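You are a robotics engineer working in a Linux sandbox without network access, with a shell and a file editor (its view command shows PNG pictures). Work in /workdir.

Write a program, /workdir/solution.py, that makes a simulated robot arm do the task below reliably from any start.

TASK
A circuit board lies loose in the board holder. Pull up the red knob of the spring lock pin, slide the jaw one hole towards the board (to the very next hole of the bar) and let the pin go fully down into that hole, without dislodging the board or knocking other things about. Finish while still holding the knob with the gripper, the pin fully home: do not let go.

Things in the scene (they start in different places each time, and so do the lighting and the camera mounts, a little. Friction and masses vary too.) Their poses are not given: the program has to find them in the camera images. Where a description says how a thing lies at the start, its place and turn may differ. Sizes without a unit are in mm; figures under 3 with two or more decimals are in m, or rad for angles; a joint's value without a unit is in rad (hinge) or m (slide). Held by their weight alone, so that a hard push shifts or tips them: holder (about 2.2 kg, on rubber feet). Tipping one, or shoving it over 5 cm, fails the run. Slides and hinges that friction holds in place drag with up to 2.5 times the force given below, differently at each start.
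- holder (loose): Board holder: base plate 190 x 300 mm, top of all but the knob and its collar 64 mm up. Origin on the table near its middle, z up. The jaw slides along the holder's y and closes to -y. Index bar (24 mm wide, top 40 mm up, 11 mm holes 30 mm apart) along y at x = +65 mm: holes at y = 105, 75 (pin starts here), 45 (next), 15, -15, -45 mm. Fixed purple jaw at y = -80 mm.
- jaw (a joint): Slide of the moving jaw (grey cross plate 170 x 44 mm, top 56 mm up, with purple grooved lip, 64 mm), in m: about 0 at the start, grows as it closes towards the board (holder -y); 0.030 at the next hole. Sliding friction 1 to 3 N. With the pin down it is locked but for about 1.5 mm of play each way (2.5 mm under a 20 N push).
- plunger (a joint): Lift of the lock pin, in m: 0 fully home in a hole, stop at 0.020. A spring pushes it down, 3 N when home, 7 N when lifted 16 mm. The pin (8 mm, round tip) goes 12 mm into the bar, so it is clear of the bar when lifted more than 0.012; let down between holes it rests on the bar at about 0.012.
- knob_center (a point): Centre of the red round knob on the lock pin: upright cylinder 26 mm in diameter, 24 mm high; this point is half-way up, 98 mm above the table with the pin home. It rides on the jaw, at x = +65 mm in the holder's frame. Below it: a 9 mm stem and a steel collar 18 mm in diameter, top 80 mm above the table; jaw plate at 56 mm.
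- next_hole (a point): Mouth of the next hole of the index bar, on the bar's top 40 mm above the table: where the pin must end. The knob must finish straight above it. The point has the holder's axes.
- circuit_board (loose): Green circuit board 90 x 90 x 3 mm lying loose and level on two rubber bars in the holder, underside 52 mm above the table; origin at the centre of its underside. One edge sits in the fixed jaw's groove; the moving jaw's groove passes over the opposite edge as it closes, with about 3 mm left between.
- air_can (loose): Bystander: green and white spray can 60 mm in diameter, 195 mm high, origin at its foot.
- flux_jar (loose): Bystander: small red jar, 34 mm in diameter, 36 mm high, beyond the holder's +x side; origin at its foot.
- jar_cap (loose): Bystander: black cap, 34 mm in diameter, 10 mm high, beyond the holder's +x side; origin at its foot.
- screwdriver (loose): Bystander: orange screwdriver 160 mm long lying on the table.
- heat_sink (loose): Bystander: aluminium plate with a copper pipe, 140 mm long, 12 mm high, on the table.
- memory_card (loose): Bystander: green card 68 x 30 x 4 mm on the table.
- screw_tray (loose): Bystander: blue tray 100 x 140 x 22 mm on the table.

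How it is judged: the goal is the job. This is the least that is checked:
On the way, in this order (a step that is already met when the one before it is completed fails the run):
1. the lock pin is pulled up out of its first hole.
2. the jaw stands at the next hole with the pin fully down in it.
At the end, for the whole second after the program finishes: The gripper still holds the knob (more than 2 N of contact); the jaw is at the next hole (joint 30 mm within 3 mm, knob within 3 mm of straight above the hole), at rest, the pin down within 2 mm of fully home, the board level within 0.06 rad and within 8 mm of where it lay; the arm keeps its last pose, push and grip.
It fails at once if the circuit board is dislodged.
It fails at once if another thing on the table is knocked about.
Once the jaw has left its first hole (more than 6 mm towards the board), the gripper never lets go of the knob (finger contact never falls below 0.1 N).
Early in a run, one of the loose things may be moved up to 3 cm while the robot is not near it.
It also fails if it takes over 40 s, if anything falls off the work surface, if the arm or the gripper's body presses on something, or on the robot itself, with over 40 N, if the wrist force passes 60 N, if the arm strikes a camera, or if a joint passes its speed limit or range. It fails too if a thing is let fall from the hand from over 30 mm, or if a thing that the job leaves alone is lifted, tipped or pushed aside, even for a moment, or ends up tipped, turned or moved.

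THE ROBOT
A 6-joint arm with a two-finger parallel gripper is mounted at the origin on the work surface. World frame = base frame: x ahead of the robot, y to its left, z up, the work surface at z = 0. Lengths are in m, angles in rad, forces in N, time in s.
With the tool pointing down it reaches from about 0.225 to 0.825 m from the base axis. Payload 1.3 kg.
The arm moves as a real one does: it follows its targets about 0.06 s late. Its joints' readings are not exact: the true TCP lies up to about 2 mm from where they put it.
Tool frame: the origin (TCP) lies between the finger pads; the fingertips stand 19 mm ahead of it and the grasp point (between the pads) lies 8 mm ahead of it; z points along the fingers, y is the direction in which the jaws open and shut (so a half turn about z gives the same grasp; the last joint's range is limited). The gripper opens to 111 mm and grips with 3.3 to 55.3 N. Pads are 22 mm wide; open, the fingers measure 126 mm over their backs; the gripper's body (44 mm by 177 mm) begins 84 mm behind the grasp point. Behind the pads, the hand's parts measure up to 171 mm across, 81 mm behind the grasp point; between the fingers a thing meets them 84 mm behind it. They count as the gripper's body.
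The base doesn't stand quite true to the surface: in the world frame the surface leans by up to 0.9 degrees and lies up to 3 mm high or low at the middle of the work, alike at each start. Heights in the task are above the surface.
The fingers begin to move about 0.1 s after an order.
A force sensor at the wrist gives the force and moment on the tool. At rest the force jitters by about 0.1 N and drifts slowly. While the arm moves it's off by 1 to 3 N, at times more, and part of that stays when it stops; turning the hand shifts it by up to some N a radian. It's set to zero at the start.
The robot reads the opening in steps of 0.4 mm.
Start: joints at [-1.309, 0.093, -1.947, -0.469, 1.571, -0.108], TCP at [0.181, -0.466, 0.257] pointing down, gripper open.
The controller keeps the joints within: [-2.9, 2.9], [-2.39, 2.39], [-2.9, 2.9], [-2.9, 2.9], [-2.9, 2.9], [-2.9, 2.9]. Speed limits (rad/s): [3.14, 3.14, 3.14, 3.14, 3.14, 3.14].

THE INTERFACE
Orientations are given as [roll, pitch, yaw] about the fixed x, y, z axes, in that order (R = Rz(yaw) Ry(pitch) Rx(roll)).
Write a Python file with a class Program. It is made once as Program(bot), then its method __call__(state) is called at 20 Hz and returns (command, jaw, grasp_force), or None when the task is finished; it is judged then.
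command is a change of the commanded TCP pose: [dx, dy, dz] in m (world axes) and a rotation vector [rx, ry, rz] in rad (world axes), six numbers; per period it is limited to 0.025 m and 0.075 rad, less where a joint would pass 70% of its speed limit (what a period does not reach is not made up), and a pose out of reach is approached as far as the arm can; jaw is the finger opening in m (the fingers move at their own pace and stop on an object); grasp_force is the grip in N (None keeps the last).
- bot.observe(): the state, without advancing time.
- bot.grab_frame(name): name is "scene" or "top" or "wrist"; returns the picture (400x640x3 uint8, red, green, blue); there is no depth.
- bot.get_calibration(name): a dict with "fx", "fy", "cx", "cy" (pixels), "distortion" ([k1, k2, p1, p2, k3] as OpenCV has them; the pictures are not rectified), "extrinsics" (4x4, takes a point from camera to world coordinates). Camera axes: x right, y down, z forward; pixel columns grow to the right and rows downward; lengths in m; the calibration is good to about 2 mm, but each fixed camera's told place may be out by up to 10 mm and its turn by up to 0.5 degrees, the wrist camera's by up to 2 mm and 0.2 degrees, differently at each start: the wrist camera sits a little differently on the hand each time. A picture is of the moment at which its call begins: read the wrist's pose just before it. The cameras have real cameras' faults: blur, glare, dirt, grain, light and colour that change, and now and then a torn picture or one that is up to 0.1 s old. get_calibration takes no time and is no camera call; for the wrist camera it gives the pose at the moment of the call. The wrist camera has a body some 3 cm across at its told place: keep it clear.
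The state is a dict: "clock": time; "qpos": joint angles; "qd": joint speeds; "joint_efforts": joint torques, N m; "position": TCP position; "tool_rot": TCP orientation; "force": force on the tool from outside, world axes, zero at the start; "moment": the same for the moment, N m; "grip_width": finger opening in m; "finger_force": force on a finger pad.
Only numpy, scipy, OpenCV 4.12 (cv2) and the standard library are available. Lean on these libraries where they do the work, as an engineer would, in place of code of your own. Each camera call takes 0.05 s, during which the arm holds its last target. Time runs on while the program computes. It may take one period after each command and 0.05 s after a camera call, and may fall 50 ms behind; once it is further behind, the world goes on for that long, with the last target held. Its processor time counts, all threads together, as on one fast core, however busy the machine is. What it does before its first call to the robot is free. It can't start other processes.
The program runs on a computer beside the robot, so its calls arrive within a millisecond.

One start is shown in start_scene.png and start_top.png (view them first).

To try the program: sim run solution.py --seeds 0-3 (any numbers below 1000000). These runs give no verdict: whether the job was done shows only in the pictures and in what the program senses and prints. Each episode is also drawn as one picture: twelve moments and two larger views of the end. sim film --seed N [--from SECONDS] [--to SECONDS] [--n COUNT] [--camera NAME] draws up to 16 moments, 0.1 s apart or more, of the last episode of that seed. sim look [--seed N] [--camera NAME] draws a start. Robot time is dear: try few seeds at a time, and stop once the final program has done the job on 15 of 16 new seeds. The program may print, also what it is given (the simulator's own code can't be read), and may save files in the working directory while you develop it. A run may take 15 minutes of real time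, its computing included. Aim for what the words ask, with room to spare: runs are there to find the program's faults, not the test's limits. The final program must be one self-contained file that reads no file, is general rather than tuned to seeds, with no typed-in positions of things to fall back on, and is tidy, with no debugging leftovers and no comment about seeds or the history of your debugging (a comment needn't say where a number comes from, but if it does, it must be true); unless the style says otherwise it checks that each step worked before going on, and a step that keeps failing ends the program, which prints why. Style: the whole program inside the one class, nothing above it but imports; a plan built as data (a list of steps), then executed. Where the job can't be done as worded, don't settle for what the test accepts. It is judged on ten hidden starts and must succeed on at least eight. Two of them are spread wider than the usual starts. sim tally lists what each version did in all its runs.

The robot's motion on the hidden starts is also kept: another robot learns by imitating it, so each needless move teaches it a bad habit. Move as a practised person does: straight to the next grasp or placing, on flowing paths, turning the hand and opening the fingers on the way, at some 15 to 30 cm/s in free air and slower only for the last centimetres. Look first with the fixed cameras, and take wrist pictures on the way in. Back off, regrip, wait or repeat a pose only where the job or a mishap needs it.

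View /workdir/start_scene.png

View /workdir/start_top.png

```bash
cd /workdir; ls -la; sim --help; sim run --help; sim look --help; sim film --help; nproc
```

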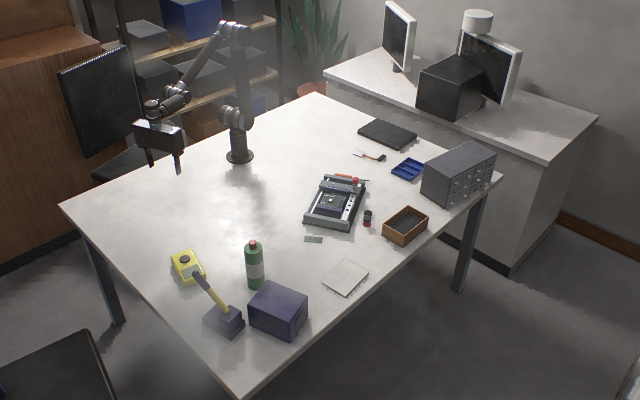

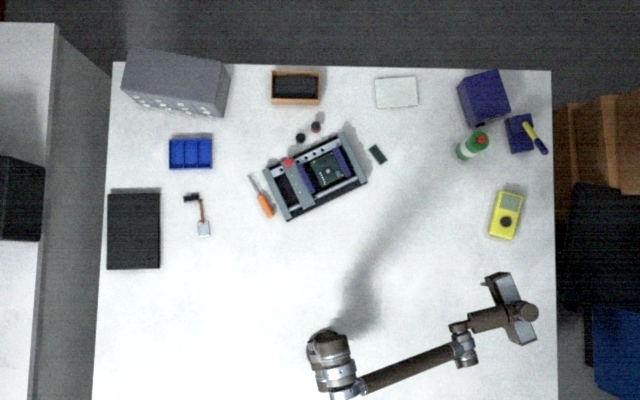

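```text
total 724
drwxr-xr-x  3 agent agent   4096 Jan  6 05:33 .
drwxr-xr-x 23 root  root    4096 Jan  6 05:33 ..
drwxr-xr-x  2 agent agent   4096 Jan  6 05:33 pics
-rw-r--r--  1 agent agent 354338 Jan  1  1970 start_scene.png
-rw-r--r--  1 agent agent 371366 Jan  1  1970 start_top.png
usage: sim [-h] {run,look,film,tally} ...

positional arguments:
  {run,look,film,tally}

options:
  -h, --help            show this help message and exit
usage: sim run [-h] [--seeds SEEDS] [--film] program

positional arguments:
  program

options:
  -h, --help     show this help message and exit
  --seeds SEEDS
  --film
usage: sim look [-h] [--seed SEED] [--camera CAMERA]

options:
  -h, --help       show this help message and exit
  --seed SEED
  --camera CAMERA
usage: sim film [-h] [--seed SEED] [--from START] [--to STOP] [--n N]
                [--camera CAMERA]

options:
  -h, --help       show this help message and exit
  --seed SEED
  --from START
  --to STOP
  --n N
  --camera CAMERA
4
```

```bash
cd /workdir; for s in 0 1 2 3 4 5 6 7; do sim look --seed $s --camera top; done; sim look --seed 0 --camera wrist; sim look --seed 0; ls pics; python3 -c "import cv2,scipy,numpy;print(cv2.__version__,scipy.__version__,numpy.__version__)"; python3 -c "import matplotlib"
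```

```text
picture: /workdir/pics/look_1.png
picture: /workdir/pics/look_2.png
picture: /workdir/pics/look_3.png
picture: /workdir/pics/look_4.png
picture: /workdir/pics/look_5.png
picture: /workdir/pics/look_6.png
picture: /workdir/pics/look_7.png
picture: /workdir/pics/look_8.png
picture: /workdir/pics/look_9.png
picture: /workdir/pics/look_10.png
look_1.png
look_10.png
look_2.png
look_3.png
look_4.png
look_5.png
look_6.png
look_7.png
look_8.png
look_9.png
4.12.0 1.16.1 2.3.5
Traceback (most recent call last):
  File "<string>", line 1, in <module>
    import matplotlib
ModuleNotFoundError: No module named 'matplotlib'
```

```bash
cd /workdir; python3 -c "
import cv2,numpy as np
I=[cv2.imread(f'pics/look_{i}.png') for i in range(1,11)]
print([i.shape for i in I])
cv2.imwrite('m.png',np.vstack([np.hstack(I[i:i+2]) for i in range(0,10,2)]))"
```

View /workdir/m.png

```text
[(400, 640, 3), (400, 640, 3), (400, 640, 3), (400, 640, 3), (400, 640, 3), (400, 640, 3), (400, 640, 3), (400, 640, 3), (400, 640, 3), (400, 640, 3)]
```

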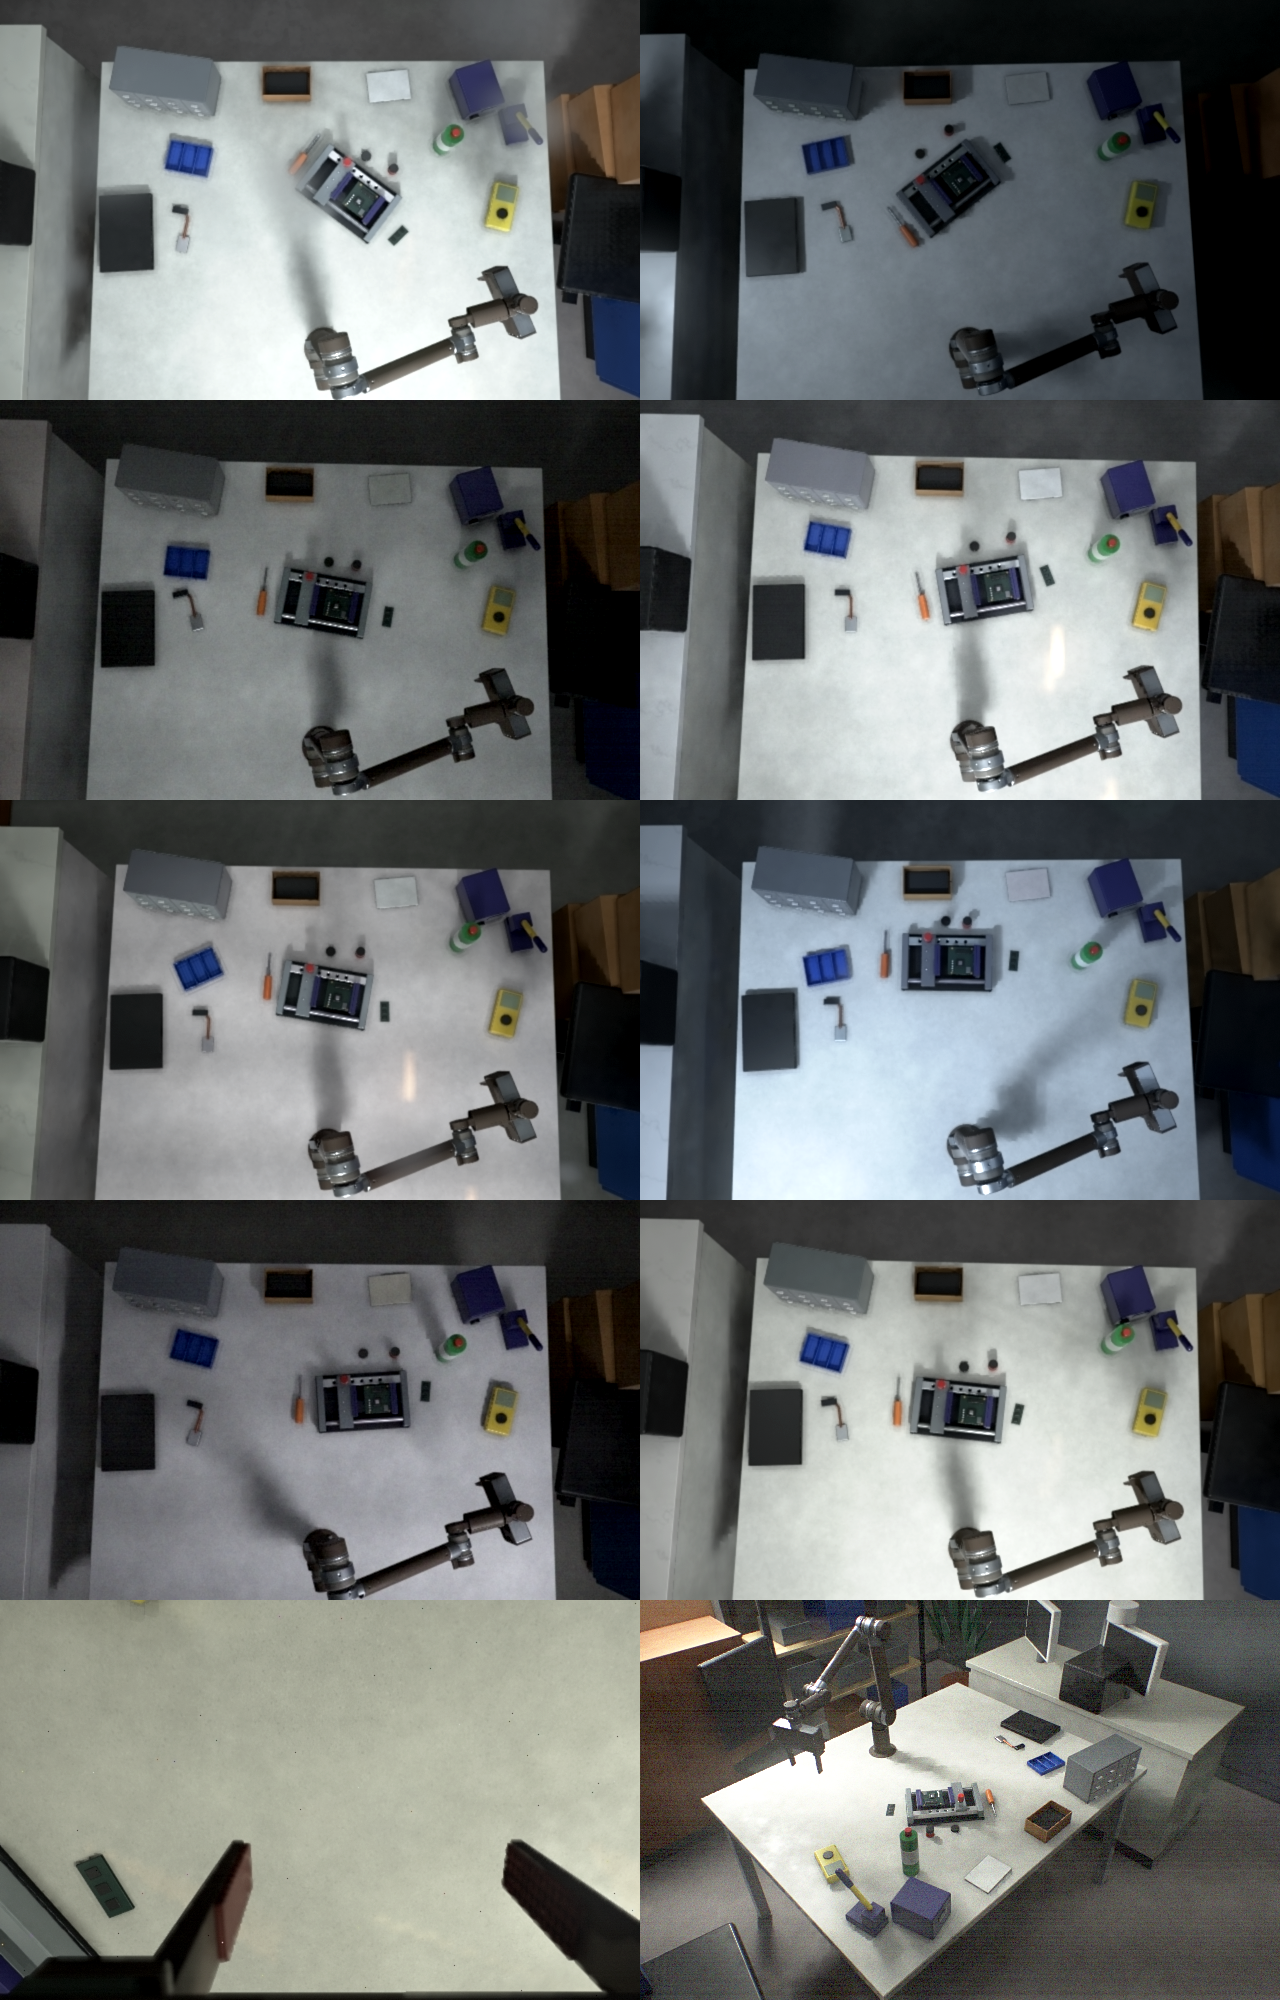

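```bash
cd /workdir; mkdir -p data; cat > probe0.py <<'E'
import numpy as np, pickle, glob
class Program:
    def __init__(s,bot): s.bot=bot
    def __call__(s,st):
        b=s.bot; d={'st':st}
        for c in ['top','scene','wrist']:
            d[c]=(b.grab_frame(c),b.get_calibration(c))
        d['top2']=(b.grab_frame('top'),b.get_calibration('top'))
        import time
        pickle.dump(d,open('data/s_%d.pkl'%time.time_ns(),'wb'))
        np.set_printoptions(precision=4,suppress=True)
        print(st)
        for c in ['top','scene','wrist']: print(c,d[c][1])
        return None
E
sim run probe0.py --seeds 0-1; ls data
```

```text
seed 0: ran (1.5 s)
  peaks (forces smoothed over 0.04 s; joint_speed as a share of its limit): {'wrist_N': 1.84, 'joint_speed': 0.02}
  printed:
    {'clock': 0.0, 'qpos': array([-1.3129,  0.1039, -1.9539, -0.4595,  1.5653, -0.1076]), 'qd': array([ 0.0061, -0.0394,  0.0498, -0.0627, -0.0026, -0.0011]), 'joint_efforts': array([  0.1358, -10.5385,   8.0691,  -1.852 ,  -0.0052,   0.0134]), 'position': array([ 0.1766, -0.4635,  0.2474]), 'tool_rot': array([ 3.139 ,  0.028 , -1.2052]), 'force': array([0., 0., 0.]), 'moment': array([-0.0001, -0.0012,  0.0007]), 'finger_force': 0.0, 'grip_width': 0.111168}
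    top {'fx': 537.59, 'fy': 537.59, 'cx': 319.5, 'cy': 199.5, 'distortion': array([0., 0., 0., 0., 0.]), 'extrinsics': array([[-0.0102, -0.9953,  0.0961,  0.3112],
           [-0.9999,  0.0097, -0.0053,  0.0233],
           [ 0.0044, -0.0961, -0.9954,  1.766 ],
           [ 0.    ,  0.    ,  0.    ,  1.    ]])}
    scene {'fx': 489.59, 'fy': 489.59, 'cx': 316.41, 'cy': 177.19, 'distortion': array([0., 0., 0., 0., 0.]), 'extrinsics': array([[ 0.7131,  0.4148, -0.5652,  1.5943],
           [ 0.701 , -0.4295,  0.5693, -1.1097],
           [-0.0066, -0.8022, -0.597 ,  1.2923],
           [ 0.    ,  0.    ,  0.    ,  1.    ]])}
    wrist {'fx': 405.43333333333334, 'fy': 405.43333333333334, 'cx': 318.88888888888886, 'cy': 195.35555555555555, 'distortion': array([0., 0., 0., 0., 0.]), 'extrinsics': array([[-0.9338, -0.3417, -0.1063,  0.2283],
           [-0.3579,  0.8935,  0.2714, -0.5299],
           [ 0.0023,  0.2915, -0.9566,  0.3919],
           [ 0.    ,  0.    ,  0.    ,  1.    ]])}
seed 1: ran (1.5 s)
  peaks (forces smoothed over 0.04 s; joint_speed as a share of its limit): {'wrist_N': 1.84, 'joint_speed': 0.02}
  printed:
    {'clock': 0.0, 'qpos': array([-1.3129,  0.1039, -1.9539, -0.4595,  1.5653, -0.1076]), 'qd': array([ 0.0051, -0.0388,  0.05  , -0.0622,  0.0001,  0.0001]), 'joint_efforts': array([  0.143 , -10.5821,   8.0856,  -1.8471,   0.0316,   0.031 ]), 'position': array([ 0.1766, -0.4635,  0.2474]), 'tool_rot': array([ 3.139 ,  0.028 , -1.2052]), 'force': array([0., 0., 0.]), 'moment': array([0.0133, 0.0089, 0.005 ]), 'finger_force': 0.0, 'grip_width': 0.111168}
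    top {'fx': 537.59, 'fy': 537.59, 'cx': 319.5, 'cy': 199.5, 'distortion': array([0., 0., 0., 0., 0.]), 'extrinsics': array([[-0.02  , -0.9945,  0.1025,  0.2889],
           [-0.9998,  0.0202,  0.001 ,  0.0355],
           [-0.003 , -0.1025, -0.9947,  1.784 ],
           [ 0.    ,  0.    ,  0.    ,  1.    ]])}
    scene {'fx': 489.59, 'fy': 489.59, 'cx': 316.41, 'cy': 177.19, 'distortion': array([0., 0., 0., 0., 0.]), 'extrinsics': array([[ 0.7166,  0.4077, -0.5659,  1.5984],
           [ 0.6975, -0.4186,  0.5816, -1.1301],
           [ 0.0003, -0.8115, -0.5843,  1.2501],
           [ 0.    ,  0.    ,  0.    ,  1.    ]])}
    wrist {'fx': 405.43333333333334, 'fy': 405.43333333333334, 'cx': 318.88888888888886, 'cy': 195.35555555555555, 'distortion': array([0., 0., 0., 0., 0.]), 'extrinsics': array([[-0.9338, -0.3417, -0.1063,  0.2283],
           [-0.3579,  0.8935,  0.2714, -0.5299],
           [ 0.0023,  0.2915, -0.9566,  0.3919],
           [ 0.    ,  0.    ,  0.    ,  1.    ]])}
2 run
s_1799213660164792389.pkl
s_1799213660362074177.pkl
```

```bash
cd /workdir; cat > a.py <<'E'
import pickle,glob,cv2,numpy as np
from scipy.spatial.transform import Rotation as R
out=[]
for f,px in zip(sorted(glob.glob('data/s_*')),[(347,162),(282,180)]):
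    d=pickle.load(open(f,'rb'))
    im,c=d['top']; E=c['extrinsics']
    r=E[:3,:3]@[(px[0]-c['cx'])/c['fx'],(px[1]-c['cy'])/c['fy'],1]
    print(E[:3,3]+r*(0.11-E[2,3])/r[2])
    out.append(cv2.resize(im[110:260,240:420,::-1],None,fx=4,fy=4,interpolation=cv2.INTER_CUBIC))
    T=np.eye(4);T[:3,:3]=R.from_euler('xyz',d['st']['tool_rot']).as_matrix();T[:3,3]=d['st']['position']
    print((np.linalg.inv(T)@d['wrist'][1]['extrinsics']).round(4))
cv2.imwrite('m.png',np.hstack(out))
E
python3 a.py
```

View /workdir/m.png

```text
[ 0.57851834 -0.0519489   0.11      ]
[[ 3.000e-04 -9.644e-01 -2.646e-01  7.640e-02]
 [ 1.000e+00  4.000e-04 -2.000e-04 -2.410e-02]
 [ 3.000e-04 -2.646e-01  9.644e-01 -1.467e-01]
 [ 0.000e+00  0.000e+00  0.000e+00  1.000e+00]]
[0.53303997 0.13026625 0.11      ]
[[ 3.000e-04 -9.644e-01 -2.646e-01  7.640e-02]
 [ 1.000e+00  4.000e-04 -2.000e-04 -2.410e-02]
 [ 3.000e-04 -2.646e-01  9.644e-01 -1.467e-01]
 [ 0.000e+00  0.000e+00  0.000e+00  1.000e+00]]
```

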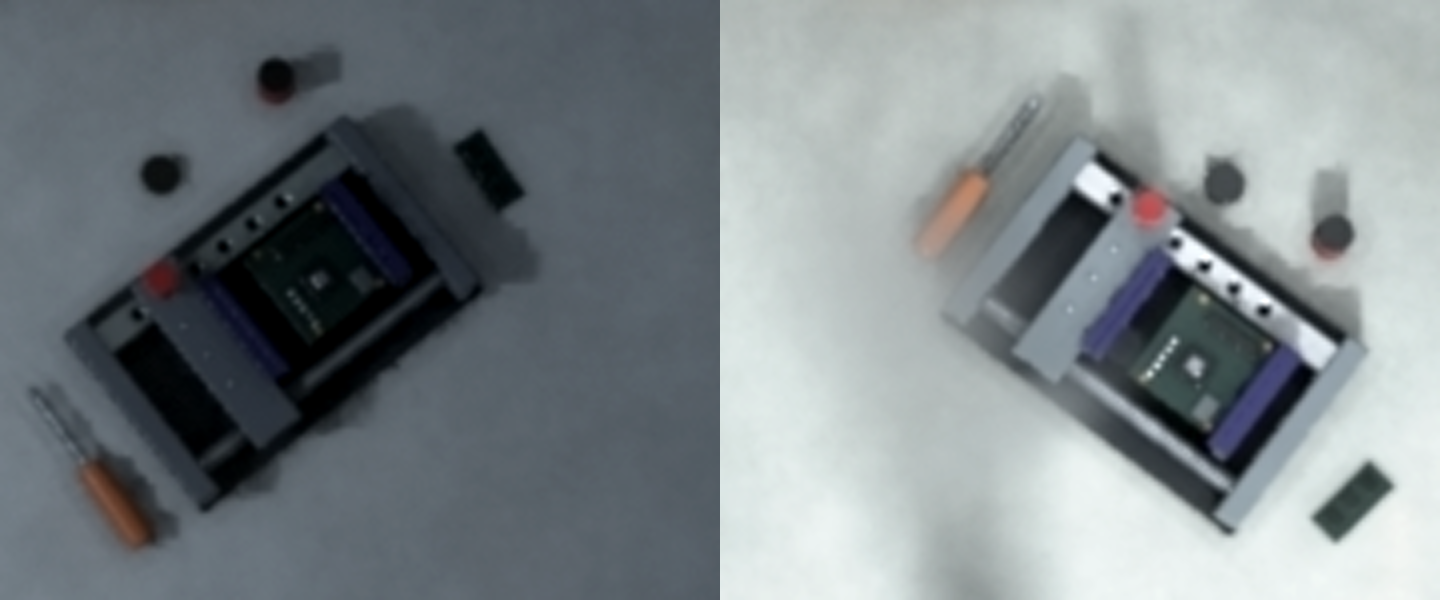

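```bash
cd /workdir; cat > probe1.py <<'E'
import numpy as np, pickle
from scipy.spatial.transform import Rotation as R
class Program:
    def __init__(s,bot): s.bot=bot; s.g=s.run(); s.log=[]; s.fr=[]
    def __call__(s,st):
        s.st=st; s.log.append(st)
        return next(s.g,None)
    def go(s,p,yaw,n,wait):
        p0=s.p.copy(); y0=s.y
        for i in range(1,n+1):
            u=i/n; u=u*u*(3-2*u)
            q=p0+(np.array(p)-p0)*u; y=y0+(yaw-y0)*u
            c=np.r_[q-s.p,0,0,y-s.y]; s.p=q; s.y=y
            s.st['cmd']=np.r_[q,y]
            yield c,0.07,None
        for i in range(wait):
            s.st['cmd']=np.r_[s.p,s.y]
            yield np.zeros(6),0.07,None
    def snap(s):
        st=s.bot.observe(); c=s.bot.get_calibration('wrist'); s.fr.append((s.bot.grab_frame('wrist'),c,st))
    def run(s):
        s.p=np.array([0.181,-0.466,0.257]); s.y=-1.201
        yield from s.go(s.p,s.y,1,10)
        yield from s.go([0.53,-0.04,0.257],-0.63,50,10); s.snap()
        yield from s.go([0.578,-0.052,0.22],-0.63,12,10); s.snap()
        yield from s.go([0.578,-0.052,0.17],-0.63,12,10); s.snap()
        yield from s.go([0.578,-0.052,0.14],-0.63,10,10); s.snap()
        pickle.dump((s.log,s.fr),open('data/p1.pkl','wb'))
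E
sim run probe1.py --seeds 0; python3 -c "
import pickle,numpy as np,cv2
np.set_printoptions(precision=4,suppress=True,linewidth=200)
L,F=pickle.load(open('data/p1.pkl','rb'))
for s in L[::2]:
  if 'cmd' in s: print('%.2f'%s['clock'],s['cmd'],((s['position']-s['cmd'][:3])*1e3).round(1),s['tool_rot'],s['force'].round(1),s['grip_width'])
I=[cv2.resize(f[0][...,::-1],None,fx=1.5,fy=1.5) for f in F]
cv2.imwrite('m.png',np.vstack([np.hstack(I[:2]),np.hstack(I[2:])]))"
```

View /workdir/m.png

```text
seed 0: ran (8.25 s)
  peaks (forces smoothed over 0.04 s; joint_speed as a share of its limit): {'wrist_N': 1.84, 'joint_speed': 0.24}
seed 0 drawn, picture: /workdir/pics/film_3_0.png
1 run
0.00 [ 0.181 -0.466  0.257 -1.201] [-4.4  2.5 -9.6] [ 3.139   0.028  -1.2052] [0. 0. 0.] 0.111168
0.10 [ 0.181 -0.466  0.257 -1.201] [ -4.6   3.4 -11.2] [ 3.1397  0.0328 -1.2053] [-0.4  0.4 -2.4] 0.111168
0.20 [ 0.181 -0.466  0.257 -1.201] [-4.3  2.6 -9.6] [ 3.1393  0.0282 -1.2052] [-0.7  0.7  0.3] 0.101132
0.30 [ 0.181 -0.466  0.257 -1.201] [-4.3  2.3 -9.2] [ 3.139   0.027  -1.2052] [-0.3 -0.3  0.8] 0.086078
0.40 [ 0.181 -0.466  0.257 -1.201] [ -4.6   3.2 -10.8] [ 3.1394  0.0317 -1.2053] [-0.6  0.4 -1.7] 0.072954
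0.50 [ 0.181 -0.466  0.257 -1.201] [ -4.5   2.9 -10.2] [ 3.1393  0.0298 -1.2052] [-0.2  0.2 -0.7] 0.070252
0.60 [ 0.1826 -0.464   0.257  -1.1983] [-5.9  0.4 -9.2] [ 3.139   0.027  -1.2052] [-0.2 -0.2  0.3] 0.069866
0.70 [ 0.1873 -0.4583  0.257  -1.1906] [ -9.8  -4.2 -10.3] [ 3.1395  0.0301 -1.204 ] [-1.1 -0.4 -1.8] 0.069866
0.80 [ 0.1949 -0.4491  0.257  -1.1783] [-11.1  -9.9  -5.2] [ 3.14    0.0157 -1.1957] [-0.8 -0.  -0.8] 0.069866
0.90 [ 0.2049 -0.4368  0.257  -1.1618] [-12.6 -12.9  -3.1] [ 3.1406  0.0103 -1.1819] [-1.  -0.7 -1.2] 0.069866
1.00 [ 0.2173 -0.4217  0.257  -1.1416] [-14.  -15.7  -1.3] [ 3.1408  0.0056 -1.164 ] [-0.   0.2 -1.5] 0.069866
1.10 [ 0.2317 -0.4042  0.257  -1.1181] [-15.7 -18.   -0.6] [ 3.1407  0.0042 -1.143 ] [-0.3 -0.1 -1.1] 0.069866
1.20 [ 0.2478 -0.3845  0.257  -1.0918] [-17.4 -20.1  -0.4] [ 3.1406  0.0039 -1.1192] [ 0.7  1.2 -1.2] 0.069866
1.30 [ 0.2653 -0.3631  0.257  -1.063 ] [-18.9 -22.   -0.3] [ 3.1405  0.0035 -1.0927] [-2.2 -0.3 -1.1] 0.069866
1.40 [ 0.2841 -0.3401  0.257  -1.0323] [-20.1 -23.6  -0.1] [ 3.1404  0.0028 -1.0639] [-0.5  2.  -1.5] 0.069866
1.50 [ 0.3038 -0.316   0.257  -1.    ] [-21.  -24.9   0.1] [ 3.1404  0.0017 -1.0332] [ 0.1  1.5 -0.8] 0.069866
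1.60 [ 0.3242 -0.2912  0.257  -0.9666] [-21.6 -25.9   0.3] [ 3.1404  0.0006 -1.0009] [-0.4  1.4 -0.1] 0.069866
1.70 [ 0.345  -0.2658  0.257  -0.9326] [-21.9 -26.6   0.5] [ 3.1405 -0.0001 -0.9675] [-0.7  0.3 -0.9] 0.069866
1.80 [ 0.366  -0.2402  0.257  -0.8984] [-22.1 -26.7   0.5] [ 3.1407 -0.0003 -0.9334] [-1.5  0.8 -1.2] 0.069866
1.90 [ 0.3868 -0.2148  0.257  -0.8644] [-23.6 -25.2   0.5] [ 3.1408 -0.0004 -0.8991] [ 0.  -0.3 -0.4] 0.069866
2.00 [ 0.4072 -0.19    0.257  -0.831 ] [-25.1 -23.3  -1. ] [ 3.1401  0.0035 -0.8648] [-0.7  0.2 -0.9] 0.069866
2.10 [ 0.4269 -0.1659  0.257  -0.7987] [-24.8 -22.6  -0.7] [ 3.14    0.0033 -0.8313] [-1.2  0.4  0.5] 0.069866
2.20 [ 0.4457 -0.1429  0.257  -0.768 ] [-24.2 -21.6  -0.7] [ 3.1398  0.004  -0.7989] [-2.4 -0.4 -0.4] 0.069866
2.30 [ 0.4632 -0.1215  0.257  -0.7392] [-23.  -20.2  -0.6] [ 3.1405  0.0042 -0.7681] [-0.9  1.7  0.4] 0.069866
2.40 [ 0.4793 -0.1018  0.257  -0.7129] [-21.2 -17.9  -0.4] [-3.1393  0.0045 -0.7391] [-0.8 -0.1 -1.9] 0.069866
2.50 [ 0.4937 -0.0843  0.257  -0.6894] [-18.7 -14.8  -0.1] [-3.1335  0.005  -0.7123] [-1.5  0.1 -1.5] 0.069866
2.60 [ 0.5061 -0.0692  0.257  -0.6692] [-16.2 -11.3   0.3] [-3.1314  0.004  -0.687 ] [-1.3 -0.8 -0.9] 0.069866
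2.70 [ 0.5161 -0.0569  0.257  -0.6527] [-13.8  -6.9   0.3] [-3.1316  0.0045 -0.6635] [-1.1  1.1 -1.8] 0.069866
2.80 [ 0.5237 -0.0477  0.257  -0.6404] [-10.7  -1.5   0.4] [-3.1304  0.0054 -0.643 ] [ 0.1  1.8 -2. ] 0.069866
2.90 [ 0.5284 -0.042   0.257  -0.6327] [-7.1 -2.   0.6] [-3.1382  0.0012 -0.6346] [-0.4 -0.5 -0.4] 0.069866
3.00 [ 0.53  -0.04   0.257 -0.63 ] [-3.1  1.3  0.5] [-3.1365  0.0023 -0.6284] [-1.2 -0.1 -0.5] 0.069866
3.10 [ 0.53  -0.04   0.257 -0.63 ] [-0.9  1.6  0.4] [-3.1389  0.0015 -0.6279] [-0.4  0.7 -0.8] 0.069866
3.20 [ 0.53  -0.04   0.257 -0.63 ] [-0.6  0.9  0.4] [-3.1412  0.0004 -0.6284] [-1.  -0.2 -1. ] 0.069866
3.30 [ 0.53  -0.04   0.257 -0.63 ] [-0.5  0.8  0.4] [ 3.1416  0.0002 -0.6284] [-0.9  0.  -0.9] 0.069866
3.40 [ 0.53  -0.04   0.257 -0.63 ] [-0.4  0.7  0.4] [-3.1416  0.0002 -0.6283] [-1.1 -0.  -0.8] 0.069866
3.50 [ 0.53  -0.04   0.257 -0.63 ] [-0.3  0.7  0.4] [-3.1416  0.0001 -0.6283] [-1.   0.2 -0.9] 0.069866
3.65 [ 0.5336 -0.0409  0.2543 -0.63  ] [-3.7  1.6  3.2] [ 3.1416  0.0001 -0.6283] [-1.6  0.1 -0.8] 0.069866
3.75 [ 0.5424 -0.0431  0.2474 -0.63  ] [-9.6  3.4  7.4] [ 3.1414  0.0023 -0.6284] [-1.8  0.5 -0.7] 0.069866
3.85 [ 0.554  -0.046   0.2385 -0.63  ] [-12.5   3.7   9.4] [ 3.1413  0.0024 -0.63  ] [-0.6 -0.1 -0.2] 0.069866
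3.95 [ 0.5656 -0.0489  0.2296 -0.63  ] [-12.8   3.5   9.1] [ 3.1408  0.0034 -0.6306] [-1.2  0.7 -1.2] 0.069866
4.05 [ 0.5744 -0.0511  0.2227 -0.63  ] [-10.3   2.6   6.5] [ 3.1403  0.0045 -0.6309] [-0.7  0.1 -0.6] 0.069866
4.15 [ 0.578 -0.052  0.22  -0.63 ] [-5.1  0.9  2. ] [ 3.1401  0.005  -0.6314] [-0.3 -0.6 -1.4] 0.069866
4.25 [ 0.578 -0.052  0.22  -0.63 ] [-1.2 -1.4 -0.8] [ 3.1402  0.0039 -0.6332] [-0.6 -0.3 -0.8] 0.069866
4.35 [ 0.578 -0.052  0.22  -0.63 ] [-0.4 -3.4  0.2] [ 3.1414  0.0006 -0.6359] [-1.  -0.2 -1.1] 0.069866
4.45 [ 0.578 -0.052  0.22  -0.63 ] [-0.6 -4.7  0. ] [ 3.1412  0.001  -0.638 ] [-0.9  0.3 -1.4] 0.069866
4.55 [ 0.578 -0.052  0.22  -0.63 ] [-0.9 -6.   0.1] [ 3.135  -0.0021 -0.6378] [-0.8  0.5 -1.1] 0.069866
4.65 [ 0.578 -0.052  0.22  -0.63 ] [-0.9 -5.8  0.2] [ 3.1314 -0.0041 -0.6359] [-1.1 -0.1 -0.9] 0.069866
4.80 [ 0.578  -0.052   0.2163 -0.63  ] [-0.5 -3.4  4. ] [ 3.1342 -0.0035 -0.6326] [-1.5 -0.  -1.1] 0.069866
4.90 [ 0.578 -0.052  0.207 -0.63 ] [ 2.3 -2.5 14.1] [ 3.1407 -0.0117 -0.6311] [-0.5 -0.3  0.3] 0.069866
5.00 [ 0.578 -0.052  0.195 -0.63 ] [ 2.8 -1.5 17.8] [-3.1394 -0.0115 -0.6303] [-0.1 -0.6 -0.2] 0.069866
5.10 [ 0.578 -0.052  0.183 -0.63 ] [ 1.6 -1.  15.8] [-3.1415 -0.0061 -0.6299] [-2.4  0.3 -1.9] 0.069866
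5.20 [ 0.578  -0.052   0.1737 -0.63  ] [ 1.6 -0.9 13. ] [ 3.1416 -0.0059 -0.6298] [-1.  -1.2 -1.5] 0.069866
5.30 [ 0.578 -0.052  0.17  -0.63 ] [ 1.1 -0.7  6.5] [ 3.1412 -0.0038 -0.6298] [-0.4 -0.4 -1.5] 0.069866
5.40 [ 0.578 -0.052  0.17  -0.63 ] [ 0.4 -0.5  1.4] [ 3.1408 -0.0013 -0.6298] [-1.5  0.5 -1.7] 0.069866
5.50 [ 0.578 -0.052  0.17  -0.63 ] [ 0.8 -0.4  1.7] [-3.1409 -0.0032 -0.6298] [-1.2 -0.  -0.4] 0.069866
5.60 [ 0.578 -0.052  0.17  -0.63 ] [ 0.4 -0.3  1.2] [-3.1412 -0.0021 -0.6298] [-1.3  0.1 -0.6] 0.069866
5.70 [ 0.578 -0.052  0.17  -0.63 ] [ 0.1 -0.2  1. ] [-3.1414 -0.0014 -0.6298] [-1.2  0.  -0.7] 0.069866
5.80 [ 0.578 -0.052  0.17  -0.63 ] [ 0.  -0.2  0.8] [-3.1414 -0.0011 -0.6298] [-1.   0.2 -0.7] 0.069866
5.95 [ 0.578  -0.052   0.1669 -0.63  ] [-0.1 -0.1  3.8] [-3.1413 -0.0008 -0.6298] [-0.7  0.1 -0.6] 0.069866
6.05 [ 0.578  -0.052   0.1594 -0.63  ] [ 0.3 -0.2  9. ] [-3.1407 -0.0025 -0.6298] [-1.1  0.2  0. ] 0.069866
6.15 [ 0.578  -0.052   0.1506 -0.63  ] [-0.2 -0.1  9.9] [ 3.1415 -0.0005 -0.6298] [-1.5  0.4 -0. ] 0.069866
6.25 [ 0.578  -0.052   0.1431 -0.63  ] [-0.5 -0.   7.9] [ 3.141   0.001  -0.6298] [-1.9 -0.4 -0.6] 0.069866
6.35 [ 0.578 -0.052  0.14  -0.63 ] [-0.8  0.   3.2] [ 3.1406  0.002  -0.6298] [-1.4 -0.  -0.5] 0.069866
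6.45 [ 0.578 -0.052  0.14  -0.63 ] [-0.8  0.  -0.3] [ 3.1405  0.0023 -0.6298] [-1.2  0.2 -1.1] 0.069866
6.55 [ 0.578 -0.052  0.14  -0.63 ] [-0.2 -0.1  0.4] [-3.1415 -0.0003 -0.6298] [-1.1 -0.1 -0.3] 0.069866
6.65 [ 0.578 -0.052  0.14  -0.63 ] [-0.4 -0.1  0.1] [ 3.1414  0.0004 -0.6298] [-0.9  0.  -0.8] 0.069866
6.75 [ 0.578 -0.052  0.14  -0.63 ] [-0.4 -0.  -0. ] [ 3.1412  0.0006 -0.6298] [-1.2  0.2 -0.8] 0.069866
6.85 [ 0.578 -0.052  0.14  -0.63 ] [-0.3 -0.1  0.3] [-3.1416 -0.0001 -0.6296] [-1.   0.2 -0.4] 0.069866
```

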